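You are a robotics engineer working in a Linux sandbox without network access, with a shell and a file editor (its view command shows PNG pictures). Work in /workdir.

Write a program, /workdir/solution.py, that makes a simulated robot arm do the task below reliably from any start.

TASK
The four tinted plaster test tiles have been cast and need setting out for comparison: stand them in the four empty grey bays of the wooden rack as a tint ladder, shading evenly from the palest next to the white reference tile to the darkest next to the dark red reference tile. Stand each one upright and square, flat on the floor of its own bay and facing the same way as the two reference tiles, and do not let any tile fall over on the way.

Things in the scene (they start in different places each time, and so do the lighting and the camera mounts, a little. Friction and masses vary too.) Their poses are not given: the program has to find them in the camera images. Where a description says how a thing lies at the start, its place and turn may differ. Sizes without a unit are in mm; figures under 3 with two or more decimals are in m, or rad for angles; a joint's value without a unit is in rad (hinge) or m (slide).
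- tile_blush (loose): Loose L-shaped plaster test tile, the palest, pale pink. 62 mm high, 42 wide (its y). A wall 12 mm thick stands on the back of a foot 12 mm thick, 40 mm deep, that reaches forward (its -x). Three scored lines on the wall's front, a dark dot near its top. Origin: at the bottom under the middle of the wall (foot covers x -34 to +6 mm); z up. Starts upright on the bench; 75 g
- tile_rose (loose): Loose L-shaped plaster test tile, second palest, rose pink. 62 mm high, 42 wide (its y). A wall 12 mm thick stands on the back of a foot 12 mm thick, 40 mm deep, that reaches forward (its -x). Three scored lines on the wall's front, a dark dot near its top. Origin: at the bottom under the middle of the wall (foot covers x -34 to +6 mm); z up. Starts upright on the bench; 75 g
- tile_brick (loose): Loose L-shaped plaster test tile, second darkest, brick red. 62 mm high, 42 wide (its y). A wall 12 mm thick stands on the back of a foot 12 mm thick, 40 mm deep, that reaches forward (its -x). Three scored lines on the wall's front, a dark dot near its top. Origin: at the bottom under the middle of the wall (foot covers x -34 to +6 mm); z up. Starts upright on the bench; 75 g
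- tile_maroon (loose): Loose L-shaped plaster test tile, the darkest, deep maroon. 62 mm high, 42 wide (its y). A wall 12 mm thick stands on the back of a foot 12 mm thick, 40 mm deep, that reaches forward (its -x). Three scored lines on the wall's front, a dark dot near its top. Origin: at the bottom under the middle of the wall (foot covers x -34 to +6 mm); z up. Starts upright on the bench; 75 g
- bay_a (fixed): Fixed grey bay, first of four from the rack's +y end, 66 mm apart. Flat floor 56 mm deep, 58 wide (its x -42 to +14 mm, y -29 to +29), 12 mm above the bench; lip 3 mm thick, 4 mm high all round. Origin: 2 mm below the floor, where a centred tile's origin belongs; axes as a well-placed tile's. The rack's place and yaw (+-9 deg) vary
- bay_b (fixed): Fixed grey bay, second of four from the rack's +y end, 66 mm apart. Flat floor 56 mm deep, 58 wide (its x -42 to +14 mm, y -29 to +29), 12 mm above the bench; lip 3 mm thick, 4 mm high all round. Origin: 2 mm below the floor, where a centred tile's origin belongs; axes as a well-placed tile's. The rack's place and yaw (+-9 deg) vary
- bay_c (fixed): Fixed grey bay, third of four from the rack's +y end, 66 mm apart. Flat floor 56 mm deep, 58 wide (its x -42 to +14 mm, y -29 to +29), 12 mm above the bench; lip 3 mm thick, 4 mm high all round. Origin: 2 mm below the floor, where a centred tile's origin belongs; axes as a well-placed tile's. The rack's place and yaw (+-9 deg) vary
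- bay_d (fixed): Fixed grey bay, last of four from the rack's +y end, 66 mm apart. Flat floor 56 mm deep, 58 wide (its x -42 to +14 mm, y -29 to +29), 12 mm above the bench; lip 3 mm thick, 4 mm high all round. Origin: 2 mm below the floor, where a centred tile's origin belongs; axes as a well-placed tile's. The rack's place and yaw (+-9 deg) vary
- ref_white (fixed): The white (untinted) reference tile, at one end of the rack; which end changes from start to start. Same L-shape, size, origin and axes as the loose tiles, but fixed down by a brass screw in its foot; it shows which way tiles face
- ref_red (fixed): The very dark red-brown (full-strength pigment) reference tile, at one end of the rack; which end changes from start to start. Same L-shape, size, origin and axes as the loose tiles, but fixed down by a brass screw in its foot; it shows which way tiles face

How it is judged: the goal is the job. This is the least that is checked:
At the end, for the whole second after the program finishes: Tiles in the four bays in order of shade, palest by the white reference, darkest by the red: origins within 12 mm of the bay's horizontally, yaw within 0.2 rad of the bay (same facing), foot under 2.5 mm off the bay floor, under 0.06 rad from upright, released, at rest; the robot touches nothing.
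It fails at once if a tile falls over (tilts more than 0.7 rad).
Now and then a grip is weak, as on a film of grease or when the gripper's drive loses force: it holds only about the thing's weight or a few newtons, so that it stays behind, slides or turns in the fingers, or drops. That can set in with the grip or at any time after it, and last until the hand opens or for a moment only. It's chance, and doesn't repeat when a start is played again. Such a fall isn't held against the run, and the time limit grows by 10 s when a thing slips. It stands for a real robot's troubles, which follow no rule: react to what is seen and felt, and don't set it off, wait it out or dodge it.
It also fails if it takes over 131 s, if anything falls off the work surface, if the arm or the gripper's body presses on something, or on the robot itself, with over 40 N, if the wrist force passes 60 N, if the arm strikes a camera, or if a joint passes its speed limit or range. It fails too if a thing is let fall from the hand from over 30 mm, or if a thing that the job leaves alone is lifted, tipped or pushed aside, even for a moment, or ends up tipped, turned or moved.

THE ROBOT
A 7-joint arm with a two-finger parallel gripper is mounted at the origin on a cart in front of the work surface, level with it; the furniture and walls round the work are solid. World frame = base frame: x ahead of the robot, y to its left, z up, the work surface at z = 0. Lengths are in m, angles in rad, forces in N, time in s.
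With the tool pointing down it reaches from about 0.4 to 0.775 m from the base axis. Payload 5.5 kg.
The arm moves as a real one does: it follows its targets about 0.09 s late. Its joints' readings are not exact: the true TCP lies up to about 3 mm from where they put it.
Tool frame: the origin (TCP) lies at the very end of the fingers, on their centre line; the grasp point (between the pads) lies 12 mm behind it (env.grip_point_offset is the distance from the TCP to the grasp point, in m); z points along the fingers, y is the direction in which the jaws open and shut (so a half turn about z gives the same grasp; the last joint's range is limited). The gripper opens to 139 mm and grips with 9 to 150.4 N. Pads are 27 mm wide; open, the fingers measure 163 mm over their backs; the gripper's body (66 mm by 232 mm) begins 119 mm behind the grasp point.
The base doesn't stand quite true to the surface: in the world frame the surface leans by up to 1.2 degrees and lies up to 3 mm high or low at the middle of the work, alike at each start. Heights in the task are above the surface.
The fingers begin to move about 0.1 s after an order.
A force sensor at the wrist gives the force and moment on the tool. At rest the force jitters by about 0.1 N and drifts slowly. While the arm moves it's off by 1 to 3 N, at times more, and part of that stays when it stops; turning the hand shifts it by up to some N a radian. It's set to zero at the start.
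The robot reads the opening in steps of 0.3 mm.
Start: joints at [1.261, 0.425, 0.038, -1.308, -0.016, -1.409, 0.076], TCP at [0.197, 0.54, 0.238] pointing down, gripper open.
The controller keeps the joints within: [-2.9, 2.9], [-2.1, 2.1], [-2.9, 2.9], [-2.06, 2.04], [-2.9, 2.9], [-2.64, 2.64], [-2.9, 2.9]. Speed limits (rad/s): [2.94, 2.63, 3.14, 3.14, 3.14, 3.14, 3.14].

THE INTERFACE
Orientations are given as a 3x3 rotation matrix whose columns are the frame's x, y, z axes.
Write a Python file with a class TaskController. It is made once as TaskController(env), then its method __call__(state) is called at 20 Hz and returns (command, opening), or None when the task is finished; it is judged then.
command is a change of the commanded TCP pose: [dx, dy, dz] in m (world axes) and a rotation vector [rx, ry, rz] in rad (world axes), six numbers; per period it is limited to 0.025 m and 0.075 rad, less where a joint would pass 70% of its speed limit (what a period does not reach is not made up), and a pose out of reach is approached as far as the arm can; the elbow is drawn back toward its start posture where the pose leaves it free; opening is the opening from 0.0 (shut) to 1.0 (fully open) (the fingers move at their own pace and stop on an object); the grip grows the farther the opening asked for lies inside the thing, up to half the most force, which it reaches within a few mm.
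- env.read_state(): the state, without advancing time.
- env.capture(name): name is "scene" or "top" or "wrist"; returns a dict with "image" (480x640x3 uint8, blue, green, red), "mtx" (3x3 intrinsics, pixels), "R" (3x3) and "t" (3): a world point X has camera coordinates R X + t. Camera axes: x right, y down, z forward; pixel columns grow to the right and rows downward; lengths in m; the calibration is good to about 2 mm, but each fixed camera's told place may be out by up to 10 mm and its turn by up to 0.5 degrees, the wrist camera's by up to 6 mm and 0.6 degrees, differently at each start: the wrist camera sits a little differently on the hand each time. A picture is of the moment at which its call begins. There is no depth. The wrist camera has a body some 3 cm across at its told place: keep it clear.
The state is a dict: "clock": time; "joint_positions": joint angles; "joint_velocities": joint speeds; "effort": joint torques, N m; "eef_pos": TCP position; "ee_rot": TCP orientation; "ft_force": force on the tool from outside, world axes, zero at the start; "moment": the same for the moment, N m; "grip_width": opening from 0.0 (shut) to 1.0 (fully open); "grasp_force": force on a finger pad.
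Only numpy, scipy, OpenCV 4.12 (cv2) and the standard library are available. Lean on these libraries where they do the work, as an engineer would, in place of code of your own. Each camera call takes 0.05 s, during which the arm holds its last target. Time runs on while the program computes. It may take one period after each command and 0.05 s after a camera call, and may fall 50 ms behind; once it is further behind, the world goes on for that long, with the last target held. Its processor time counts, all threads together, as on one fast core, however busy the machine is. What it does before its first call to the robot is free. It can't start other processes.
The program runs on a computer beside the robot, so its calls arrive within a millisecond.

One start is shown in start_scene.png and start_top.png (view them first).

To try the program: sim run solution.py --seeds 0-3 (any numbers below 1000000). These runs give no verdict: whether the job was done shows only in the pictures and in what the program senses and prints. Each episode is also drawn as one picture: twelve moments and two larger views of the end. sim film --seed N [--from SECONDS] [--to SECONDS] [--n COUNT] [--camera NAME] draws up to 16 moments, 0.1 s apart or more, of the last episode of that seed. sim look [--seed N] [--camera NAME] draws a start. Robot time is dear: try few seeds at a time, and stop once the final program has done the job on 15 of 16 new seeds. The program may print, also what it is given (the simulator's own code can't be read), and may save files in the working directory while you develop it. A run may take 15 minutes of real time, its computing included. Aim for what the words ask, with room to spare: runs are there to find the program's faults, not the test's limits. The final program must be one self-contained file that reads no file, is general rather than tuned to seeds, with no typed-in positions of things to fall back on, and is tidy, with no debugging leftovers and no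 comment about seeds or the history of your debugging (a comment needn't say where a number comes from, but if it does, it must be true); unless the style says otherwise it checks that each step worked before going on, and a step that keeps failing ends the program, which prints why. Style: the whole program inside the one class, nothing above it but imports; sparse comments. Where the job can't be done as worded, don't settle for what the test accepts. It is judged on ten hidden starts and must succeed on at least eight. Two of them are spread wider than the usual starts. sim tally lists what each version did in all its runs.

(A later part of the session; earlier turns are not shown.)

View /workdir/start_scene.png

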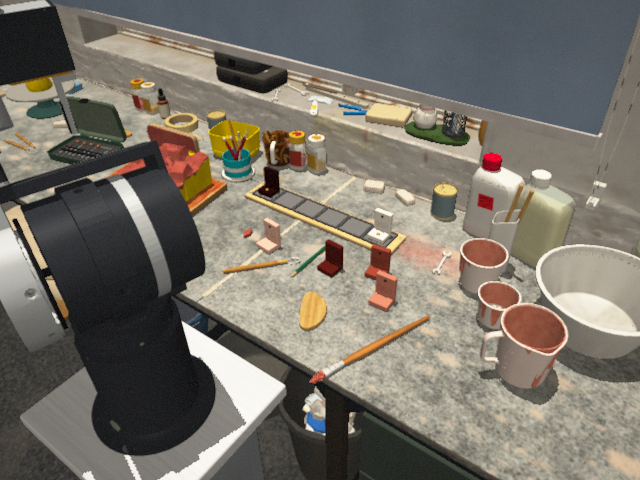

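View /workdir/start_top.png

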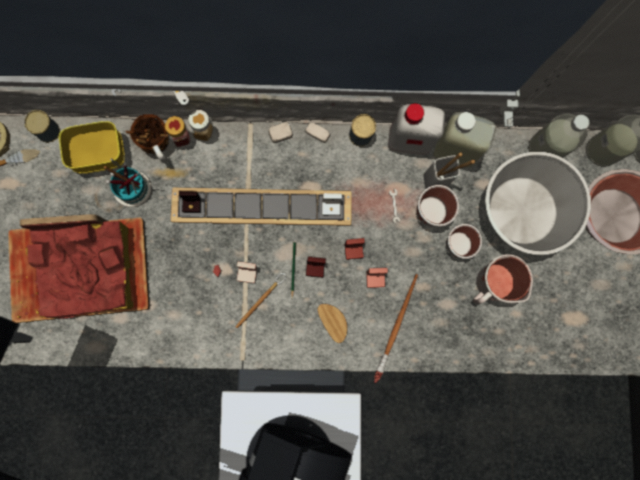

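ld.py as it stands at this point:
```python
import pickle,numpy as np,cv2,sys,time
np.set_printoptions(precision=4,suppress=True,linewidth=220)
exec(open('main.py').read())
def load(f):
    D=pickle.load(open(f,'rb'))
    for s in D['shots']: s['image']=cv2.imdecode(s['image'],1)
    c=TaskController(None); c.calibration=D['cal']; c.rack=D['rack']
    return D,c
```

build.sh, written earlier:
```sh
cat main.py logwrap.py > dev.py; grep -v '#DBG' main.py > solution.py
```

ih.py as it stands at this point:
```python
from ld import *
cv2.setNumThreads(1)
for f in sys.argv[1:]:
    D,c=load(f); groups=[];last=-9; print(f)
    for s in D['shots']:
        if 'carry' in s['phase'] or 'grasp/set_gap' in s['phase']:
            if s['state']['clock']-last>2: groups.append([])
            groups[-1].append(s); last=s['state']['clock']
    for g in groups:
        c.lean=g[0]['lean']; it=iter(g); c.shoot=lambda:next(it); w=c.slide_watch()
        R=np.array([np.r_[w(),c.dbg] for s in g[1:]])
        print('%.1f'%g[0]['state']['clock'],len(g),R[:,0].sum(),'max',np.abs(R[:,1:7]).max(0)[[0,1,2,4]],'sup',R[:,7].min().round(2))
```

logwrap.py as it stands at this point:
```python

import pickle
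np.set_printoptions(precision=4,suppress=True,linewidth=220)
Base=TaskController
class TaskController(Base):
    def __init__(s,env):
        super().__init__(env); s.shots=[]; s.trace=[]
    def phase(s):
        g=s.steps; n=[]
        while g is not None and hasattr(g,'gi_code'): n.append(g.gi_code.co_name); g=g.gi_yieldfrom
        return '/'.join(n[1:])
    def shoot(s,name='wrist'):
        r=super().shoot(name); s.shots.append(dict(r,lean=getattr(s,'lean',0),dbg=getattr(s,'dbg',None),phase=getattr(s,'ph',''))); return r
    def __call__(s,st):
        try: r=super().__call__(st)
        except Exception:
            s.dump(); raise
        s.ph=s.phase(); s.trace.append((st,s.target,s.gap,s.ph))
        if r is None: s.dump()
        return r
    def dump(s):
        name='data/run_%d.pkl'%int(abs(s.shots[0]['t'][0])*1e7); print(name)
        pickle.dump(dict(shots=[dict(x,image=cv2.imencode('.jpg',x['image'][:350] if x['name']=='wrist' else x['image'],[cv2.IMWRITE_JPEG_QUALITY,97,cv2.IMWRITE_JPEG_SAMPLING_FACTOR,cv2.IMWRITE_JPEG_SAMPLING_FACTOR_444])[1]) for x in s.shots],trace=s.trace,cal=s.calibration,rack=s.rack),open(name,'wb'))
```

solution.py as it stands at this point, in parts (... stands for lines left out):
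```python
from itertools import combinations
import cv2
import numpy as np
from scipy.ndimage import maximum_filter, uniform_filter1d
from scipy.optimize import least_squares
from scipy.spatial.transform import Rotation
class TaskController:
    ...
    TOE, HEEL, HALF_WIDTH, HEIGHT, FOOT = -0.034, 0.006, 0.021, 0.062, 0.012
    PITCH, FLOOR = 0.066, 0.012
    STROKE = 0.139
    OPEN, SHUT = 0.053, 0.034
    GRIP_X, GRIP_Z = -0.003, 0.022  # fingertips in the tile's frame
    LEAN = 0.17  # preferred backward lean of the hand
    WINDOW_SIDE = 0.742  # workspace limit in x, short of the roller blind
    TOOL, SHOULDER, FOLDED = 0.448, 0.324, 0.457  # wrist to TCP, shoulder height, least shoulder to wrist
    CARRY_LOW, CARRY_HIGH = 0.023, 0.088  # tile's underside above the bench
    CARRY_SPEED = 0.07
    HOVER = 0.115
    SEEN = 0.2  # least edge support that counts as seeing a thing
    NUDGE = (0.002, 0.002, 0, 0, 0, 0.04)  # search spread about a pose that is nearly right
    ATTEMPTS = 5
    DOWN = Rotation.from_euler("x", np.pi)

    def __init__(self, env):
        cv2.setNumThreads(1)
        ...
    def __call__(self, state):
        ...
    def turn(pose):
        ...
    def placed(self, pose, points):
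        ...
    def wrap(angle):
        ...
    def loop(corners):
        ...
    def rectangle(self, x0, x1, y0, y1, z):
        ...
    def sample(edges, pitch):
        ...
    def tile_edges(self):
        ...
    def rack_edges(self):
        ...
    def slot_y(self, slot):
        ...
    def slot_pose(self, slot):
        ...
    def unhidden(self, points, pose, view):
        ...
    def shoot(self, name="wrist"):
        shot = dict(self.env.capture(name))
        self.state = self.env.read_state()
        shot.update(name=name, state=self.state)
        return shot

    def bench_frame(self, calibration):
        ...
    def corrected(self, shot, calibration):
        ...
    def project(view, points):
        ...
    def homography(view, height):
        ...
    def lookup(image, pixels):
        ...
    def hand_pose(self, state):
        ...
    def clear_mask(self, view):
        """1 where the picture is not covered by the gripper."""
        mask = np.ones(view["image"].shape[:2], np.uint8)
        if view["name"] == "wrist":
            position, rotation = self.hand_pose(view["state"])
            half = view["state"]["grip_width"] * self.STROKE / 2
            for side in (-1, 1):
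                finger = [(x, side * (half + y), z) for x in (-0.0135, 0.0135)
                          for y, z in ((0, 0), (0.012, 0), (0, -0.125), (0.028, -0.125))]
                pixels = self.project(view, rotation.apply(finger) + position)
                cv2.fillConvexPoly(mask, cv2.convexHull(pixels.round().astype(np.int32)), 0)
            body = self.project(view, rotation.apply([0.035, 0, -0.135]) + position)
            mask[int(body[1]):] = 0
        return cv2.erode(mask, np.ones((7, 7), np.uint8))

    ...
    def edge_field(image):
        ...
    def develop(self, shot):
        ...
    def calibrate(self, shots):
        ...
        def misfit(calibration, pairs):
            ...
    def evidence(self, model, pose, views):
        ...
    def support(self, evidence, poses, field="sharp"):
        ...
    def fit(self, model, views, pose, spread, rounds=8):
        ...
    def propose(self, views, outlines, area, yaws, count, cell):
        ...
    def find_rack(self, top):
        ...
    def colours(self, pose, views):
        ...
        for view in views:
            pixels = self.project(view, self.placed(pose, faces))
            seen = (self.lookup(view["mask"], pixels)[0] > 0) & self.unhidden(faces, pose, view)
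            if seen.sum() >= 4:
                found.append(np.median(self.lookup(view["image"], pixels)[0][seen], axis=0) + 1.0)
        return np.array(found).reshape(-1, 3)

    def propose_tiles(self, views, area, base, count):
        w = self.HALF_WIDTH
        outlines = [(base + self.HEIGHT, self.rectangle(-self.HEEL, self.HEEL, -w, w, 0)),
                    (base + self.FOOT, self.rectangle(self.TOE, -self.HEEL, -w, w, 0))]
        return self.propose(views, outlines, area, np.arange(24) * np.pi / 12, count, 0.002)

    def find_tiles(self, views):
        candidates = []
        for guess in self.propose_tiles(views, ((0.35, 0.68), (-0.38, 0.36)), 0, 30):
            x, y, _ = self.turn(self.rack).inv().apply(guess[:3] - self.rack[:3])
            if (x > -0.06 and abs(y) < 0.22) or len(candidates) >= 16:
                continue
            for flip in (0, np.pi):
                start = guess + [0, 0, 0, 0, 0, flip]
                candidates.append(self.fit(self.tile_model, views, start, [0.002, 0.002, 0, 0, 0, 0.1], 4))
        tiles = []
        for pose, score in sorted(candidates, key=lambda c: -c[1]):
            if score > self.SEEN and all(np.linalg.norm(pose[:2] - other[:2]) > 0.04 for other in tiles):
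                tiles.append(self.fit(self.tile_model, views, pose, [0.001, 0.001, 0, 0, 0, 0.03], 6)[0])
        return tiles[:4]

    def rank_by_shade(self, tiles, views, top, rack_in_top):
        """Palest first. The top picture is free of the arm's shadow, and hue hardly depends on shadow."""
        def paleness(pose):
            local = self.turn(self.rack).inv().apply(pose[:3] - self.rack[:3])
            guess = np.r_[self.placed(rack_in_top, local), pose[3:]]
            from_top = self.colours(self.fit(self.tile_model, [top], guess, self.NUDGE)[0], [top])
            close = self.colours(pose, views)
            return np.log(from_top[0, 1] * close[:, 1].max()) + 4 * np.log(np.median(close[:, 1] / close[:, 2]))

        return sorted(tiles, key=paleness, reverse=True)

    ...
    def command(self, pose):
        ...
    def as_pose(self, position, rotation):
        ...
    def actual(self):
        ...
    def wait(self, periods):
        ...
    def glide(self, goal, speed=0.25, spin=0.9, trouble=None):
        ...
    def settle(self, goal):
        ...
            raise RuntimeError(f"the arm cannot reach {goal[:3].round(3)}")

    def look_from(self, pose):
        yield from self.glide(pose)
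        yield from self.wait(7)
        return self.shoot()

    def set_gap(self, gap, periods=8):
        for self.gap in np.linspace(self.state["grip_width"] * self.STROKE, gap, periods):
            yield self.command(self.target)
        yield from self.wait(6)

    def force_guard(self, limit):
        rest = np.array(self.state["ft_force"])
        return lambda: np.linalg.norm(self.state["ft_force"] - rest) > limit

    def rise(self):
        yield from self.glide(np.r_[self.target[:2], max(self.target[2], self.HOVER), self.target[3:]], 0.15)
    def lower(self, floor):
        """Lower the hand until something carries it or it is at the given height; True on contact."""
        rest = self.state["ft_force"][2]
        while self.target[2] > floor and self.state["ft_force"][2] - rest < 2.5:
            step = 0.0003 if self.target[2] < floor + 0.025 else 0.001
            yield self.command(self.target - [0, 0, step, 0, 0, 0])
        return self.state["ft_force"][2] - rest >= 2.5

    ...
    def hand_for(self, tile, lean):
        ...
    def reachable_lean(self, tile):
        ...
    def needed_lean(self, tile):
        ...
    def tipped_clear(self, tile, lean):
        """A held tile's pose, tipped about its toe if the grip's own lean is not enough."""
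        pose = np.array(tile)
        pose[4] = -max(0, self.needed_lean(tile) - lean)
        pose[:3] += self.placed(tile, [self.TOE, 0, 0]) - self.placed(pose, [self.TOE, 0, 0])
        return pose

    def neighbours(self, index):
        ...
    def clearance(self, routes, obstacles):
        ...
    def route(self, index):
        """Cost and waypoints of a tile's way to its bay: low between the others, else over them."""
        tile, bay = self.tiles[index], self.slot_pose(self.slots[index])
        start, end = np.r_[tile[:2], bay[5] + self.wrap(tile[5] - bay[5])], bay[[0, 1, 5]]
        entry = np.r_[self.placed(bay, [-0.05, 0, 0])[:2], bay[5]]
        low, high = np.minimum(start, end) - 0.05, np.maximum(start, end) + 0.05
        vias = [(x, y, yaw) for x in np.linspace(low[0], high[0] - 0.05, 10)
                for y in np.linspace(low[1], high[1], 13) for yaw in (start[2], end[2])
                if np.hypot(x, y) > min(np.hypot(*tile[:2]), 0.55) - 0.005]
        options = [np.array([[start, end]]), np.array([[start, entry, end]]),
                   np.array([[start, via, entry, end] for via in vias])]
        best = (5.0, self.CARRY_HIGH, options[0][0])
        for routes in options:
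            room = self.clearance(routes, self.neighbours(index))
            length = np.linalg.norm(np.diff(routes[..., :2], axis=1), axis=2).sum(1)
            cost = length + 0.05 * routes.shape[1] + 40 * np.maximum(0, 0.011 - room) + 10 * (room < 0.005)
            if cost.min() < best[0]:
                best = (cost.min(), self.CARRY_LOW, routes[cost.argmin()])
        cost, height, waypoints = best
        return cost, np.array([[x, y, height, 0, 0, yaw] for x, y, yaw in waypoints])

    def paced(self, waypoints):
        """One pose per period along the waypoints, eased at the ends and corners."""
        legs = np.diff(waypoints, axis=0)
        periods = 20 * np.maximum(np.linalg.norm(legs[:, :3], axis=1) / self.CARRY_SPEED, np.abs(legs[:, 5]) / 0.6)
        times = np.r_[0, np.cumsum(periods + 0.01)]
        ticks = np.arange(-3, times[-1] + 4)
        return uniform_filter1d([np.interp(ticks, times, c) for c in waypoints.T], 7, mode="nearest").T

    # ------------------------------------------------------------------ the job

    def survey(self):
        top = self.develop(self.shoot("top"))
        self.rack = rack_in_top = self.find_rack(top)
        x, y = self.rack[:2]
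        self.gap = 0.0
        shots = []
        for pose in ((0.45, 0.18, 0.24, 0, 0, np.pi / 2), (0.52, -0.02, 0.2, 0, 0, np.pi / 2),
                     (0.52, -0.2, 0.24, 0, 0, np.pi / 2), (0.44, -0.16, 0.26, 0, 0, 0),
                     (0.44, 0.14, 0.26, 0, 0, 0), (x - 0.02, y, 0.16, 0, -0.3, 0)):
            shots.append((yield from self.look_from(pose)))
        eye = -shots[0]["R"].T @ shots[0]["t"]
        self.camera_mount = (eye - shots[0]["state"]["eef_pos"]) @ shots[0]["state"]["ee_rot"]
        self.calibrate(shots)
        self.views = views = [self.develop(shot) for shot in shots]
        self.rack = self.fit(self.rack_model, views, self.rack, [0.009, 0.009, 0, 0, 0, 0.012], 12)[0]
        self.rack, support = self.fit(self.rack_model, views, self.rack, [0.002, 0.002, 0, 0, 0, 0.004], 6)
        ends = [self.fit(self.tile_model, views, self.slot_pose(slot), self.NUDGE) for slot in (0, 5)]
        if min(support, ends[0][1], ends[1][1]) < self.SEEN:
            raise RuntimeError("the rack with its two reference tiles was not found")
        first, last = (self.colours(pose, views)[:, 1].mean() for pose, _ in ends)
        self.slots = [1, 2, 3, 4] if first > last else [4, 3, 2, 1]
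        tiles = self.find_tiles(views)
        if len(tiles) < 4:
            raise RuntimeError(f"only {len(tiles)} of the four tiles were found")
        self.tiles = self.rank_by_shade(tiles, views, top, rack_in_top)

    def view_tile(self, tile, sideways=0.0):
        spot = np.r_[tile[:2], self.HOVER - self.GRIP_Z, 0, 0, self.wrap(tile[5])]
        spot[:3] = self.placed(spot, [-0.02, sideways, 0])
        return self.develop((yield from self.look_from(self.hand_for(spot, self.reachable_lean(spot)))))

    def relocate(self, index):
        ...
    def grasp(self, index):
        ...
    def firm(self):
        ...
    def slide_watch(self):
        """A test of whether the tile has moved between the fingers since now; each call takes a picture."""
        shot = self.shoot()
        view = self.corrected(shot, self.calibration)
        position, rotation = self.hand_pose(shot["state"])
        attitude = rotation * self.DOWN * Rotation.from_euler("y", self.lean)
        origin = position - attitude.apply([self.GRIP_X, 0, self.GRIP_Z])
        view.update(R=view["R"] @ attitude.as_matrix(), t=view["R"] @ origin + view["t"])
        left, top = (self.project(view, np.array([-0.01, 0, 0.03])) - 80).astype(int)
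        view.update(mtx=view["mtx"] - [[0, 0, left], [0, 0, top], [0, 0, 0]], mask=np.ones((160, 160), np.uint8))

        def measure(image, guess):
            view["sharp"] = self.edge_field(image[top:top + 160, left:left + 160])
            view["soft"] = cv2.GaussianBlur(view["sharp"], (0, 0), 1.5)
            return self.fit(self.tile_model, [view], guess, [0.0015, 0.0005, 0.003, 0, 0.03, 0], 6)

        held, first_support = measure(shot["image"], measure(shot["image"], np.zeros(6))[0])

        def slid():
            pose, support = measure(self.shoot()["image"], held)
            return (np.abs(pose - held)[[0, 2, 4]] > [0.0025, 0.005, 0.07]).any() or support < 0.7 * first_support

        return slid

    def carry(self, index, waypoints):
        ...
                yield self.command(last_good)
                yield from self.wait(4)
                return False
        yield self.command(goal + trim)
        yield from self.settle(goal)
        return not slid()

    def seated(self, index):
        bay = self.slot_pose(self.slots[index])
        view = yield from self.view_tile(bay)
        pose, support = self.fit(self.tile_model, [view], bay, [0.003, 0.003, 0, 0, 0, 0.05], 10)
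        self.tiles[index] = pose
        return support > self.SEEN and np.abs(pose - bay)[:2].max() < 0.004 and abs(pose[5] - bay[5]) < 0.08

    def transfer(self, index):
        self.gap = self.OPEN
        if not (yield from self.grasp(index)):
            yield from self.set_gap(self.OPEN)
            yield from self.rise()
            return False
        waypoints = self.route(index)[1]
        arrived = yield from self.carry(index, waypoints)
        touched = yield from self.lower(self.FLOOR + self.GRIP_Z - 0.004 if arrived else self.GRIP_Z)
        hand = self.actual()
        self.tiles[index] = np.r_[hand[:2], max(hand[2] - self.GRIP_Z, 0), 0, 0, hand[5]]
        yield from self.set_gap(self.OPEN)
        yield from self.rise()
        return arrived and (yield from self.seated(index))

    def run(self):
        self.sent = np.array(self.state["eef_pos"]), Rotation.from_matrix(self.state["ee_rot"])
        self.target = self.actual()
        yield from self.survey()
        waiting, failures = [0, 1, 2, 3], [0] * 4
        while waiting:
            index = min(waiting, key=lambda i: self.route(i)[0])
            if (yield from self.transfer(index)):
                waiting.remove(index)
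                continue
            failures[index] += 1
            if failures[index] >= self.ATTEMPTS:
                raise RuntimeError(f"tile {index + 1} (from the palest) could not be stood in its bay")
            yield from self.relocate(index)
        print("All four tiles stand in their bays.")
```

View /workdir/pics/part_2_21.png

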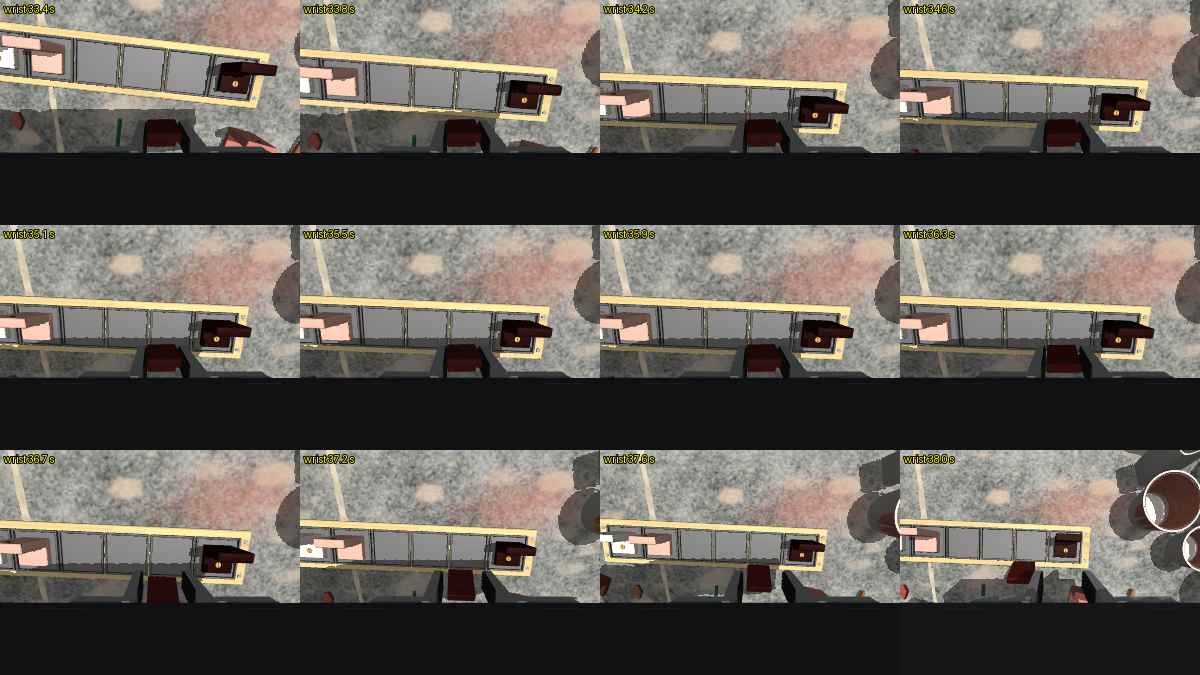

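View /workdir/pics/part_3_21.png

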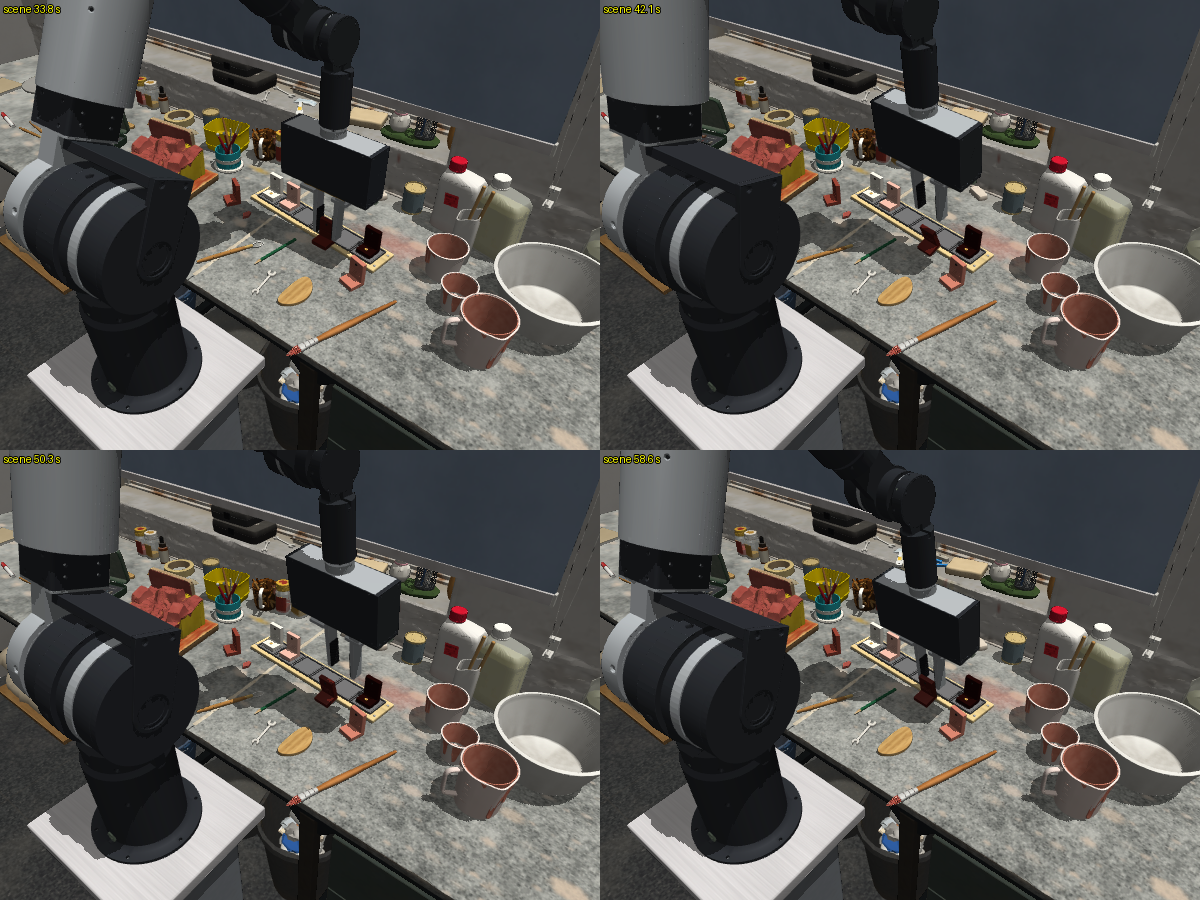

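```bash
cd /workdir; cat > tall.py <<'E'
from ld import *
from itertools import combinations
import glob
sift=cv2.SIFT_create(contrastThreshold=.01);X=[]
for f in glob.glob('data/run_*'):
    D,c=load(f); V=[c.corrected(s,c.calibration) for s in D['shots'][1:] if 'carry' not in s['phase']][:12]
    F=[sift.detectAndCompute(v['image'][:310],None) for v in V]
    for i,j in combinations(range(len(V)),2):
        e=[-V[k]['R'].T@V[k]['t'] for k in (i,j)]
        if np.linalg.norm(e[0]-e[1])<.08: continue
        m=[a for a,b in cv2.BFMatcher().knnMatch(F[i][1],F[j][1],k=2) if a.distance<.65*b.distance]
        if not m: continue
        a=np.array([F[i][0][x.queryIdx].pt for x in m]);b=np.array([F[j][0][x.trainIdx].pt for x in m])
        P=[V[k]['mtx']@np.c_[V[k]['R'],V[k]['t']] for k in (i,j)]
        x=cv2.triangulatePoints(*P,a.T,b.T);x=(x[:3]/x[3]).T
        X+=list(x[np.linalg.norm(c.project(V[i],x)-a,axis=1)<.6])
X=np.array(X);X=X[(X[:,2]>.02)&(X[:,2]<.25)]
print('y   ',' '.join('%4d'%(y*100) for y in np.arange(.5,-.55,-.04)))
for x in np.arange(.76,.28,-.04):
    print('%.2f'%x,' '.join('%4d'%(np.sort(X[m,2])[-2]*1000) if (m:=(abs(X[:,0]-x)<.02)&(abs(X[:,1]-y)<.02)).sum()>1 else '   .' for y in np.arange(.5,-.55,-.04)))
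E
python3 tall.py
cat > ih2.py <<'E'
from ld import *
for f in sys.argv[1:]:
    D,c=load(f); groups=[];last=-9; print(f)
    for s in D['shots']:
        if 'carry' in s['phase'] or 'grasp/set_gap' in s['phase']:
            if s['state']['clock']-last>2: groups.append([])
            groups[-1].append(s); last=s['state']['clock']
    for g in groups:
        shot=g[0]; view=c.develop(shot); position, rotation = c.hand_pose(shot["state"])
        attitude = rotation * c.DOWN * Rotation.from_euler("y", shot['lean'])
        origin = position - attitude.apply([c.GRIP_X, 0, c.GRIP_Z])
        view.update(R=view["R"] @ attitude.as_matrix(), t=view["R"] @ origin + view["t"])
        row=int(c.project(c.corrected(shot,c.calibration),rotation.apply([.033,0,-.131])+position)[1])
        view['mask'][:]=1; view['mask'][row:]=0
        view['sharp']=c.edge_field(shot['image']);view['soft']=view['sharp']
        held,s0=c.fit(c.tile_model,[view],np.zeros(6),[.0015,.0005,.003,0,.01,0],8); ev=c.evidence(c.tile_model,held,[view])
        P=np.array([[0,0,-.005,0,0,0],[0,0,-.01,0,0,0],[0,0,-.023,0,0,0],[.003,0,0,0,0,0],[.004,0,0,0,-.1,0],[-.004,0,0,0,.1,0]])
        pert=c.support(ev,held+P)/s0; r=[]
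        for s in g[1:]:
            view['sharp']=c.edge_field(s['image']); r.append(c.support(ev,held[None])[0]/s0)
        print(row,'%.2f %.2f'%(shot['lean'],s0),held[[0,2,4]],'min %.2f'%min(r),pert.round(2))
E
python3 ih2.py data/run_{380319,55138,180435,185501,196166}.pkl
```

```text
y      50   46   42   38   34   30   26   22   18   14   10    6    2   -1   -5   -9  -13  -17  -21  -25  -29  -33  -37  -41  -45  -49  -53
0.76    .    .    .    .   72  100  153  100    .    .    .    .   21    .    .    .   70   69   36    .    .    .    .    .    .    .    .
0.72    .    .    .    .   66  101  100   63    .    .    .    .    .    .    .    .   30    .    .    .    .    .    .    .    .    .    .
0.68    .    .   20    .   24   69    .    .   30   66    .    .    .   20   25    .    .    .    .    .    .    .    .    .    .    .    .
0.64    .    .    .    .    .    .   24   51  104   27   31   51   21   20    .   71   66   24    .    .   81   74    .    .    .    .    .
0.60    .    .    .    .   39    .   22   26   23   25    .   63   25   68   22   68   71   64   22    .    .    .    .    .    .    .    .
0.56    .    .    .    .    .    .   33   34    .   20   44  215   26    .   23   34   33   26   30    .   52   36    .   73    .    .    .
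0.52    .    .    .   21    .   20   23   26   20    .    .  242    .    .   26   61   24    .    .    .    .   58   63   32    .    .    .
0.48    .  105   86   87    .    .    .    .    .    .    .    .    .    .   99   32   84    .    .   56    .    .    .    .    .    .    .
0.44    .   87    .  103   21   41    .    .    .    .    .    .    .    .    .    .    .    .    .    .    .    .    .    .    .    .    .
0.40    .    .   67   81    .    .    .    .    .    .    .    .    .    .    .    .    .    .    .    .    .    .    .    .    .    .    .
0.36    .    .   77   90   20    .    .    .    .    .    .    .    .    .    .    .    .    .    .    .   22    .    .    .    .    .    .
0.32    .    .    .    .   21    .    .    .    .    .    .    .    .    .    .    .    .    .    .    .    .    .    .    .    .    .    .
data/run_380319.pkl
327 0.10 0.43 [-0.0022 -0.0076  0.0082] min 0.97 [0.75 0.45 0.28 0.32 0.42 0.56]
327 0.17 0.51 [-0.0017 -0.0055  0.0114] min 0.93 [0.81 0.64 0.4  0.38 0.51 0.52]
327 0.17 0.54 [-0.0009 -0.0051  0.0088] min 0.94 [0.8  0.54 0.37 0.37 0.48 0.43]
327 0.17 0.53 [-0.0017 -0.0055  0.0118] min 0.92 [0.91 0.71 0.42 0.34 0.45 0.57]
data/run_55138.pkl
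327 0.05 0.48 [-0.0014 -0.0063  0.0059] min 0.99 [0.68 0.42 0.3  0.32 0.41 0.57]
327 0.17 0.52 [-0.0021 -0.009   0.0148] min 0.93 [0.76 0.52 0.33 0.25 0.44 0.44]
327 0.06 0.48 [-0.0028 -0.0081  0.0089] min 0.88 [0.69 0.36 0.27 0.23 0.39 0.51]
327 0.17 0.49 [-0.0012 -0.0078  0.0133] min 0.90 [0.8  0.53 0.29 0.27 0.41 0.54]
data/run_180435.pkl
320 0.03 0.50 [-0.0031 -0.0073  0.0052] min 0.98 [0.6  0.44 0.46 0.36 0.46 0.58]
320 0.10 0.37 [-0.0024 -0.0096  0.0037] min 0.96 [0.77 0.52 0.42 0.32 0.45 0.66]
320 0.09 0.44 [-0.002  -0.0081 -0.001 ] min 0.92 [0.8  0.53 0.44 0.41 0.57 0.66]
320 0.17 0.43 [-0.0022 -0.0087  0.0158] min 0.99 [0.92 0.69 0.45 0.4  0.55 0.58]
data/run_185501.pkl
332 0.17 0.43 [-0.001  -0.0057  0.0099] min 0.91 [0.87 0.6  0.42 0.38 0.48 0.53]
332 0.14 0.35 [-0.0027 -0.0085  0.0075] min 0.97 [0.86 0.53 0.35 0.33 0.41 0.56]
332 0.13 0.41 [-0.0016 -0.0075  0.0045] min 0.88 [0.82 0.6  0.41 0.42 0.5  0.57]
332 0.17 0.41 [-0.0019 -0.0084 -0.0027] min 0.99 [0.8  0.59 0.45 0.38 0.48 0.57]
data/run_196166.pkl
317 0.17 0.42 [-0.0013 -0.0056  0.0164] min 0.93 [0.91 0.63 0.31 0.18 0.45 0.26]
317 0.17 0.41 [-0.0016 -0.0075  0.0153] min 0.90 [0.88 0.61 0.32 0.19 0.45 0.3 ]
317 0.17 0.34 [-0.0025 -0.0088  0.0212] min 0.97 [0.86 0.62 0.33 0.19 0.38 0.25]
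317 0.17 0.43 [-0.0022 -0.0069  0.0177] min 0.93 [0.88 0.6  0.33 0.16 0.38 0.25]
```

```bash
cd /workdir; python3 - <<'E'
s=open('main.py').read()
def rep(a,b):
    global s
    assert a in s,a
    s=s.replace(a,b)
def block(a,b,new):
    global s
    i=s.index(a); j=s.index(b,i) if b else len(s)
    s=s[:i]+new+s[j:]
rep("SEEN = 0.2 ","SEEN = 0.25 ")
rep("[0.035, 0, -0.135]) + position)\n            mask[int(body[1]):] = 0\n        return cv2.erode(mask, np.ones((7, 7), np.uint8))\n",
"[0.035, 0, -0.135]) + position)\n            mask[int(body[1]):] = 0\n        return cv2.erode(mask, np.ones((7, 7), np.uint8))\n")
block("    def propose_tiles","            x, y, _ = self.turn",'''    def find_tiles(self, views):
        w = self.HALF_WIDTH
        outlines = [(self.HEIGHT, self.rectangle(-self.HEEL, self.HEEL, -w, w, 0)),
                    (self.FOOT, self.rectangle(self.TOE, -self.HEEL, -w, w, 0))]
        candidates = []
        for guess in self.propose(views, outlines, ((0.27, 0.7), (-0.42, 0.38)), np.arange(24) * np.pi / 12, 60, 0.002):
''')
rep("if (x > -0.06 and abs(y) < 0.22) or len(candidates) >= 16:","if (x > -0.06 and abs(y) < 0.22) or len(candidates) >= 28:")
rep('''    def rank_by_shade''','''    def find_stray(self, views, guess, others):
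        """Best pose and support of a tile let go near a guess, perhaps tilted on the rack's edge."""
        poses = guess + self.random.normal(size=(5000, 6)) * [0.012, 0.005, 0, 0.04, 0, 0.1]
        poses[:, 4] = self.random.uniform(-0.65, 0.35, len(poses))
        poses[:1000, 3:5] = 0
        lowest = np.minimum(-self.TOE * np.sin(poses[:, 4]), -self.HEEL * np.sin(poses[:, 4]))
        poses[:, 2] = self.random.choice([0, self.FLOOR], len(poses)) - lowest
        scores = self.support(self.evidence(self.tile_model, guess, views), poses, "soft")
        starts = []
        for pose in poses[np.argsort(-scores)[:200]]:
            if len(starts) < 8 and all(np.abs((pose - s) * [1, 1, 1, 0.04, 0.04, 0.04]).max() > 0.007 for s in starts):
                starts.append(pose)
        fits = [self.fit(self.tile_model, views, s, [0.003, 0.002, 0.003, 0.05, 0.06, 0.06], 11) for s in starts]
        fits = [f for f in fits if all(np.linalg.norm(f[0][:2] - other[:2]) > 0.02 for other in others)]
        pose, support = max(fits, key=lambda f: f[1], default=(guess, 0))
        if np.abs(pose[3:5]).max() < 0.06:
            level = np.r_[pose[:2], 0 if pose[2] < 0.004 else self.FLOOR, 0, 0, pose[5]]
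            pose, support = self.fit(self.tile_model, views, level, self.NUDGE)
        return pose, support

    def rank_by_shade''')
block("    def set_gap","    def force_guard",'''    def open_hand(self):
        for self.gap in np.linspace(self.state["grip_width"] * self.STROKE, self.OPEN, 8):
            yield self.command(self.target)
        yield from self.wait(4)

    def close_hand(self):
        """Close on a tile; False if that starts to wedge it against its support."""
        wedged = self.force_guard(22)
        for self.gap in np.r_[np.linspace(self.OPEN, 0.044, 4), np.linspace(0.043, self.SHUT, 10), [self.SHUT] * 6]:
            yield self.command(self.target)
            if wedged():
                return False
        return True

''')
rep("        pose[4] = -max(0, self.needed_lean(tile) - lean)\n","        pose[4] = min(tile[4], lean - self.needed_lean(tile))\n")
rep("np.abs(legs[:, 5]) / 0.6)","np.abs(legs[:, 3:]).max(1) / 0.5)")
rep('''        best = (5.0''','''        least = min(0.005, self.clearance(np.array([[start, start]]), self.neighbours(index))[0] - 0.001)
        best = (5.0''')
rep("10 * (room < 0.005)","10 * (room < least)")
block("    def survey","        self.rack = self.fit(self.rack_model, views, self.rack, [0.009",'''    def survey(self):
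        top = self.develop(self.shoot("top"))
        self.rack = rack_in_top = self.find_rack(top)
        self.gap = 0.0
        shots = []
        for pose in ((0.45, 0.16, 0.24, 0, 0, np.pi / 2), (0.5, -0.06, 0.22, 0, 0, np.pi / 2),
                     (0.46, -0.29, 0.26, 0, 0, np.pi / 2), (0.42, -0.18, 0.26, 0, 0.12, 0),
                     (0.42, 0.14, 0.26, 0, 0.12, 0), (self.rack[0] - 0.02, self.rack[1], 0.16, 0, -0.3, 0)):
            shots.append((yield from self.look_from(pose)))
        eye = -shots[0]["R"].T @ shots[0]["t"]
        self.camera_mount = (eye - shots[0]["state"]["eef_pos"]) @ shots[0]["state"]["ee_rot"]
        self.calibrate(shots)
        views = [self.develop(shot) for shot in shots]
''')
rep('''        if len(tiles) < 4:
''','''        if len(tiles) < 4:
            for y in (0.22, 0.0, -0.22):
                views.append(self.develop((yield from self.look_from((0.42, y, 0.2, 0, 0.1, 0)))))
            tiles = self.find_tiles(views[3:])
        if len(tiles) < 4:
''')
block("    def view_tile","    def firm",'''    def view_tile(self, tile):
        spot = np.r_[tile[:2], self.HOVER - self.GRIP_Z, 0, 0, self.wrap(tile[5])]
        spot[:3] = self.placed(spot, [-0.02, 0, 0])
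        return self.develop((yield from self.look_from(self.hand_for(spot, self.reachable_lean(spot)))))

    def relocate(self, index):
        guess, views = self.tiles[index], []
        for y in np.clip(guess[1] + [-0.13, 0.13], -0.27, 0.27):
            views.append((yield from self.view_tile(np.r_[max(guess[0], 0.44), y, 0, 0, 0, 0])))
        views.append((yield from self.view_tile(guess)))
        self.tiles[index], support = self.find_stray(views, guess, self.neighbours(index))
        print('   relocate', guess, self.tiles[index], support)  #DBG
        if support < self.SEEN:
            raise RuntimeError("a tile is no longer standing where it was let go")

    def grasp(self, index):
        view = yield from self.view_tile(self.tiles[index])
        pose, support = self.fit(self.tile_model, [view], self.tiles[index], self.NUDGE)
        print('   pre', pose - self.tiles[index], support)  #DBG
        if support < 0.8 * self.SEEN or np.linalg.norm(pose[:2] - self.tiles[index][:2]) > 0.004:
            return False
        self.tiles[index] = tile = (pose + self.tiles[index]) / 2
        self.lean = self.reachable_lean(tile)
        goal = self.hand_for(tile, self.lean)
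        above = self.hand_for(np.r_[self.placed(tile, [0, 0, self.HEIGHT + 0.012 - self.GRIP_Z]), tile[3:]], self.lean)
        yield from self.glide(above, 0.15)
        yield from self.settle(above)
        self.unloaded = np.array(self.state["ft_force"])
        if not (yield from self.glide(self.target + goal - above, 0.055, trouble=self.force_guard(6))):
            return False
        yield from self.settle(goal)
        for _ in range(3):
            if not (yield from self.close_hand()):
                print('   WEDGED', self.state['clock'])  #DBG
                return False
            if self.firm():
                return True
            print('   WEAK at grip', self.state['clock'], self.state['grasp_force'], self.state['grip_width'])  #DBG
            yield from self.open_hand()
        return False

''')
block("        left, top = (self.project","    def carry",'''        body = attitude.inv().apply(rotation.apply([0.033, 0, -0.131]) + position - origin)
        view["mask"] = np.ones(shot["image"].shape[:2], np.uint8)
        view["mask"][int(self.project(view, body)[1]) - 3:] = 0
        view["sharp"] = view["soft"] = self.edge_field(shot["image"][:360])
        held, first = self.fit(self.tile_model, [view], np.zeros(6), [0.0015, 0.0005, 0.003, 0, 0.01, 0])
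        evidence = self.evidence(self.tile_model, held, [view])

        def slid():
            view["sharp"] = self.edge_field(self.shoot()["image"][:360])
            self.dbg = self.support(evidence, held[None])[0] / first; self.low = min(self.low, self.dbg)  #DBG
            return self.support(evidence, held[None])[0] < 0.72 * first

        self.low = 9  #DBG
        return slid

''')
block("    def seated",None,'''    def seated(self, index):
        error = self.tiles[index] - self.slot_pose(self.slots[index])
        return np.abs(error[:3]).max() < 0.0045 and np.abs(self.wrap(error[3:])).max() < 0.08

    def confirm(self, index, view):
        """Whether a picture shows the tile standing square in the middle of its bay."""
        bay = self.slot_pose(self.slots[index])
        pose, support = self.fit(self.tile_model, [view], bay, [0.003, 0.003, 0, 0, 0, 0.05], 10)
        print('   seated', pose - bay, support)  #DBG
        if support > self.SEEN:
            self.tiles[index] = pose
        return support > self.SEEN and self.seated(index)

    def transfer(self, index):
        """Take a tile to its bay; after a slip, set it down where it is. True if it ends up seated."""
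        self.gap, arrived = self.OPEN, False
        if (yield from self.grasp(index)):
            waypoints = self.route(index)[1]
            print('   route', self.lean, self.state['joint_positions'], [w[[0, 1, 2, 5]].round(3).tolist() for w in waypoints])  #DBG
            arrived = yield from self.carry(index, waypoints)
            yield from self.lower(self.GRIP_Z + (self.FLOOR - 0.005 if arrived else 0))
            hand = self.actual()
            print('   lowered', arrived, hand, self.state['clock'], self.state['ft_force'], self.state['grasp_force'], self.low)  #DBG
            self.tiles[index] = np.r_[self.placed(hand, [-self.GRIP_X, 0, 0])[:2], 0, 0, 0, hand[5]]
        yield from self.open_hand()
        yield from self.rise()
        return arrived and self.confirm(index, (yield from self.view_tile(self.tiles[index])))

    def run(self):
        self.sent = np.array(self.state["eef_pos"]), Rotation.from_matrix(self.state["ee_rot"])
        self.target = self.actual()
        yield from self.survey()
        tries = [0] * 4
        while waiting := [i for i in range(4) if not self.seated(i)]:
            index = min(waiting, key=lambda i: self.route(i)[0])
            tries[index] += 1
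            if tries[index] > self.ATTEMPTS:
                raise RuntimeError(f"tile {index + 1} (from the palest) could not be stood in its bay")
            if not (yield from self.transfer(index)):
                yield from self.relocate(index)
            if all(self.seated(i) for i in range(4)):
                view = yield from self.view_tile(self.rack)
                for i in range(4):
                    if not self.confirm(i, view):
                        yield from self.relocate(i)
        print("All four tiles stand in their bays.")
''')
rep('''        return self.state["ft_force"][2] - rest >= 2.5
''','')
rep("it is at the given height; True on contact.","it is at the given height.")
rep('''        shot = dict(self.env.capture(name))
        self.state = self.env.read_state()
        shot.update(name=name, state=self.state)
''','''        shot = dict(self.env.capture(name), name=name)
        self.state = shot["state"] = self.env.read_state()
''')
open('main.py','w').write(s)
w=open('logwrap.py').read()
w=w.replace("    def dump(s):","""    def carry(s,index,w):
        g=super().carry(index,w); s.n=getattr(s,'n',0)+1; trig=INJECT.get(s.n)
        while True:
            try: r=next(g)
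            except StopIteration as e: return e.value
            x=s.turn(s.rack).inv().apply(s.actual()[:3]-s.rack[:3])[0]-s.GRIP_X
            if trig is not None and x>trig and s.actual()[2]>.04: print('   INJECT',s.state['clock'],x); s.gap=.0435; trig=None
            yield r
    def dump(s):""")
open('logwrap.py','w').write("\nINJECT={}"+w)
E
sh build.sh; cat > show.sh <<'E'
grep -v -e ' pre ' -e ' route ' -e ' rack ' $1 | awk '/cand/{n++; if(n>5)next} /^seed/{n=0} {print}' | cut -c1-200
E
sim run dev.py --seeds 20,25 > out2.txt; sh show.sh out2.txt;  sed 's/^INJECT={}/INJECT={1:-0.047,3:-0.10,5:-0.022}/' dev.py > inj.py; sim run inj.py --seeds 21 > out3.txt; cut -c1-200 out3.txt | grep -v -e cand -e colour
```

```text
seed 20: ran (78.18 s, 2.68 s of it while the program computed)
  peaks (forces smoothed over 0.04 s; joint_speed as a share of its limit): {'wrist_N': 17.24, 'joint_speed': 0.42}
  printed:
       cand [0.511 0.23  0.    0.    0.    0.094] 0.496 [ 80.  92. 160.]
       cand [ 0.331 -0.343  0.     0.     0.     5.881] 0.425 [ 52.  57. 112.]
       cand [ 0.426 -0.11   0.     0.     0.     0.341] 0.394 [139. 155. 208.]
       cand [0.402 0.186 0.    0.    0.    0.31 ] 0.341 [177. 188. 218.]
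       cand [0.511 0.23  0.    0.    0.    3.236] 0.303 [142. 146. 155.]
       colour [0.511 0.23  0.    0.    0.    0.095] [[42.0, 51.5, 110.0]] 95.0 0.58
       colour [ 0.331 -0.343  0.     0.     0.     5.879] [[39.0, 42.0, 66.0]] 64.0 0.51
       colour [ 0.426 -0.11   0.     0.     0.     0.344] [[88.0, 104.0, 164.0]] 164.0 0.75
       colour [0.402 0.186 0.    0.    0.    0.312] [[139.0, 154.0, 191.0]] 191.0 0.86
       lowered True [ 0.6284  0.0433  0.0347 -0.0004 -0.1705  0.0084] 25.4083 [ 1.99   -1.7388  6.0516] 75.20214557647705 0.9655711942649773
       seated [ 0.0001 -0.0004  0.      0.      0.     -0.001 ] 0.47423020328383847
       lowered True [ 0.6273  0.1762  0.0348 -0.0001 -0.0114  0.009 ] 39.0083 [ 2.9282 -1.284   6.7013] 75.20128726959229 0.9866534420665088
       seated [-0.0003  0.0004  0.      0.      0.     -0.0047] 0.4028729817953454
       lowered True [ 0.6276  0.1098  0.0341 -0.0001 -0.0002  0.009 ] 55.3083 [ 1.5744 -0.7911 11.7339] 75.20074725151062 0.9819108733775547
       seated [ 0.0002  0.0001  0.      0.      0.     -0.0013] 0.4639450440923852
       lowered True [ 0.6287 -0.0218  0.034   0.0003 -0.0796  0.0091] 73.6083 [ 1.5237 -0.5464 13.0309] 75.19839546410367 0.9606748932214186
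       seated [-0.0002  0.0005  0.      0.      0.      0.0124] 0.4101497371022294
       seated [0.0004 0.0007 0.     0.     0.     0.0189] 0.3920738876506846
       seated [0.0004 0.0003 0.     0.     0.     0.0194] 0.43397192052892736
       seated [ 0.0005 -0.0012  0.      0.      0.     -0.0241] 0.41756638815236646
       seated [ 0.0006  0.0006  0.      0.      0.     -0.0124] 0.4562539187344638
    All four tiles stand in their bays.
    data/run_204093.pkl
seed 25: ran (90.85 s, 3.1 s of it while the program computed)
  peaks (forces smoothed over 0.04 s; joint_speed as a share of its limit): {'wrist_N': 11.27, 'joint_speed': 0.42}
  printed:
       cand [ 0.33  -0.337  0.     0.     0.     5.68 ] 0.485 [ 70.  84. 158.]
       cand [ 0.506 -0.147  0.     0.     0.    -0.107] 0.475 [ 94. 108. 154.]
       cand [ 0.549 -0.026  0.     0.     0.     6.133] 0.429 [130. 141. 170.]
       cand [ 0.357  0.249  0.     0.     0.    -0.102] 0.396 [29. 34. 81.]
       cand [ 0.506 -0.148  0.     0.     0.     3.029] 0.303 [150. 161. 172.]
       colour [ 0.33  -0.338  0.     0.     0.     5.679] [[52.5, 60.0, 116.0]] 96.0 0.53
       colour [ 0.506 -0.147  0.     0.     0.    -0.109] [[75.0, 86.0, 132.0]] 136.5 0.69
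       colour [ 0.549 -0.026  0.     0.     0.     6.136] [[111.5, 123.0, 154.0]] 148.0 0.84
       colour [ 0.357  0.249  0.     0.     0.    -0.103] [[34.0, 37.0, 59.0]] 35.0 0.42
       lowered True [ 0.6549 -0.1151  0.0342 -0.0002 -0.1715 -0.0376] 24.0917 [-1.3815  0.7615  8.4114] 75.20283222198486 0.8398390524504487
       seated [ 0.0005  0.0006 -0.      0.      0.      0.0011] 0.3964250183105469
       lowered True [ 0.6573 -0.0491  0.0351 -0.0002 -0.1715 -0.0376] 36.6917 [-1.1967  0.3839  7.0276] 75.19670963287354 0.9146406125453191
       seated [ 0.0002  0.0005 -0.     -0.      0.      0.0097] 0.47569869995117187
       lowered True [ 0.6602  0.0829  0.0374 -0.0001 -0.0788 -0.0376] 52.7417 [-0.0103  0.6565  2.8942] 75.20078301429749 0.947758041450573
       seated [-0.0015  0.0002 -0.      0.      0.     -0.0059] 0.4717535909016927
       WEAK in carry 63.0417 23.78616213798523 [ 0.3511 -0.3105  0.023   0.      0.     -0.5629]
       LOST 63.7417 75.1990020275116 [ 0.3686 -0.2886  0.023   0.      0.     -0.5279] 0.7181830043300539 [ 0.9617  1.6491 -0.938 ]
       lowered False [ 0.352  -0.3042  0.0247 -0.0005 -0.0709 -0.5575] 67.5417 [0.5124 0.8807 3.514 ] 75.20065069198608 0.7181830043300539
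       relocate [ 0.3545 -0.3058  0.      0.      0.     -0.5575] [ 0.3551 -0.3061  0.      0.      0.     -0.5812] 0.4374351583678147
       lowered True [ 0.6598  0.0168  0.0354 -0.0002 -0.0715 -0.0376] 86.475 [-1.9299  1.5236 11.5016] 75.19267072202638 0.8957147252541292
       seated [ 0.0002  0.0004 -0.      0.      0.      0.0209] 0.5214550272623698
       seated [ 0.0013  0.0003 -0.      0.      0.     -0.0241] 0.439080694447393
       seated [ 0.0009 -0.0001 -0.     -0.      0.     -0.0331] 0.39263495083512934
       seated [ 0.0001  0.0005 -0.      0.      0.      0.0149] 0.5338889076596215
       seated [-0.0008  0.0007 -0.      0.      0.      0.037 ] 0.4543861881379158
    All four tiles stand in their bays.
    data/run_301235.pkl
seed 20 drawn, picture: /workdir/pics/film_15_20.png
seed 25 drawn, picture: /workdir/pics/film_15_25.png
2 run
seed 21: ran (117.65 s, 3.9 s of it while the program computed)
  peaks (forces smoothed over 0.04 s; joint_speed as a share of its limit): {'wrist_N': 19.12, 'joint_speed': 0.42}
  printed:
       rack [ 0.5556  0.003   0.      0.      0.     -0.1223] [ 0.567   0.0122  0.      0.      0.     -0.1279] 0.4373150061539502 [(array([ 0.0004,  0.0001,  0.    ,  0.    ,  0.    , -0.005 ]), np.f
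       pre [-0.0004 -0.0001  0.      0.      0.     -0.0142] 0.3971240520477295
       route 0.059999999999999915 [ 0.4453  0.4421 -0.1376 -1.9664  0.078  -0.6858  0.254 ] [[0.452, 0.114, 0.023, 0.01], [0.568, 0.101, 0.023, -0.122]]
       INJECT 20.2333 -0.04591517063080445
       WEAK in carry 20.4833 0.0 [ 0.5493  0.1033  0.023   0.      0.     -0.1013]
       LOST 20.6833 0.0005575626859410932 [ 0.5493  0.1033  0.023   0.      0.     -0.1013] 0.564309396293416 [ 0.2965 -1.2813 -0.121 ]
       lowered False [ 0.5372  0.1055  0.0229 -0.     -0.0628 -0.0906] 24.9333 [ 0.1855 -1.1375  0.3653] 0.0 0.564309396293416
       relocate [ 0.5402  0.1052  0.      0.      0.     -0.0906] [ 0.54    0.1063  0.0123  0.0128  0.2013 -0.1054] 0.44739249853596735
       pre [ 0.0001  0.     -0.      0.     -0.     -0.0002] 0.4962333830276338
       route 0.17 [ 0.2469  0.5999 -0.0197 -1.6138  0.0518 -0.9608  0.3079] [[0.54, 0.106, 0.023, -0.105], [0.568, 0.101, 0.023, -0.122]]
       lowered True [ 0.5652  0.1017  0.0329  0.0003 -0.1712 -0.1222] 39.8417 [-2.2584 -1.052  12.8355] 75.14832150307484 0.9779947894602571
       seated [ 0.0005  0.0004 -0.      0.      0.     -0.0163] 0.4219245910644531
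       pre [-0.0004  0.0002  0.      0.      0.      0.0188] 0.4603150518316972
       route -0.010000000000000148 [ 0.1068  0.4476 -0.1572 -1.9604  0.1073 -0.7599 -0.1416] [[0.432, -0.04, 0.023, 0.027], [0.544, -0.095, 0.023, -0.122]]
       INJECT 47.9417 -0.09337098327891374
       WEAK in carry 48.1417 0.0 [ 0.4759 -0.062   0.023   0.      0.     -0.0317]
       LOST 48.3417 0.0 [ 0.4759 -0.062   0.023   0.      0.     -0.0317] 0.6155124357391906 [ 0.3092 -1.7024  0.6342]
       lowered False [ 0.4642 -0.0573  0.0231 -0.001   0.0072 -0.0195] 52.4917 [ 0.5222 -1.1658  0.3043] 0.0 0.6155124357391906
       relocate [ 0.4672 -0.0574  0.      0.      0.     -0.0195] [ 0.4685 -0.0564  0.      0.      0.     -0.0437] 0.4940842426184452
       pre [-0.0004 -0.0001  0.      0.      0.     -0.0069] 0.455449139630353
       WEAK at grip 62.05 2.25348562002182 0.30335255948089407
       route 0.06999999999999992 [ 0.0771  0.4548 -0.162  -1.9516  0.1247 -0.6827 -0.1135] [[0.468, -0.056, 0.023, -0.047], [0.544, -0.095, 0.023, -0.122]]
       lowered True [ 0.5409 -0.0946  0.0343 -0.0002 -0.0714 -0.1223] 68.35 [-2.493   1.1102 16.8842] 75.2015769481659 0.9914839790302196
       seated [ 0.0004  0.0005 -0.      0.      0.     -0.0309] 0.47373162246331935
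       pre [-0.0006 -0.0002  0.      0.      0.     -0.0075] 0.49488558769226076
       route 0.06999999999999992 [-0.1829  0.4623 -0.1883 -1.9467  0.1442 -0.6848 -0.1688] [[0.433, -0.183, 0.023, -0.29], [0.51, 0.042, 0.023, -0.122], [0.56, 0.036, 0.023, -0.122]]
       INJECT 79.7 -0.020972008155695745
       WEAK in carry 79.9 0.0 [ 0.5577  0.036   0.023   0.      0.     -0.1223]
       LOST 80.1 0.02003059951675823 [ 0.5577  0.036   0.023   0.      0.     -0.1223] 0.23494994314367929 [ 0.5444 -1.0351  0.6407]
       lowered False [ 0.5493  0.0375  0.024  -0.0003 -0.0733 -0.1232] 84.1 [-0.3848 -0.9002  4.7568] 1.781706666952232 0.23494994314367929
       relocate [ 0.5523  0.0371  0.      0.      0.     -0.1232] [0.5563 0.0373 0.012  0.     0.     0.0404] 0.5294592700242082
       pre [-0.0005  0.0002  0.      0.      0.      0.0135] 0.48754129177186545
       route 0.17 [ 0.2212  0.4925 -0.1094 -1.8507  0.0765 -0.6389  0.0248] [[0.556, 0.037, 0.023, 0.047], [0.56, 0.036, 0.023, -0.122]]
       lowered True [ 0.5569  0.0364  0.0348 -0.0001 -0.1715 -0.1223] 97.3667 [-0.9503 -0.8806  8.7854] 75.19405245780945 0.9599903086872965
       seated [-0.0002  0.0011 -0.      0.      0.      0.0147] 0.4862179226345486
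       pre [ 0.0009 -0.0001  0.      0.      0.     -0.0021] 0.5387321565209365
       route 0.17 [ 0.7684  0.5838 -0.1705 -1.7681 -0.0804 -0.7379  1.2494] [[0.496, 0.243, 0.023, -0.563], [0.482, 0.262, 0.023, -0.122], [0.502, -0.024, 0.023, -0.122], [0.552, -0.03, 0.023, -0.122]
       lowered True [ 0.549  -0.0292  0.034  -0.0002 -0.1718 -0.1223] 113.3667 [-2.1365 -0.0129 16.5789] 75.20593945697583 0.9052874901410818
       seated [ 0.0012  0.0005 -0.      0.      0.     -0.0024] 0.5135577132062215
       seated [ 0.0008  0.0012 -0.      0.      0.      0.0172] 0.4753846199281754
       seated [-0.0001  0.0008 -0.      0.      0.      0.0105] 0.5109117353284681
       seated [ 0.0012  0.0001 -0.      0.      0.     -0.0117] 0.46873514042344205
       seated [ 0.0004  0.0007 -0.      0.      0.     -0.0234] 0.5243626507845792
    All four tiles stand in their bays.
    data/run_184244.pkl
seed 21 drawn, picture: /workdir/pics/film_16_21.png
1 run
```

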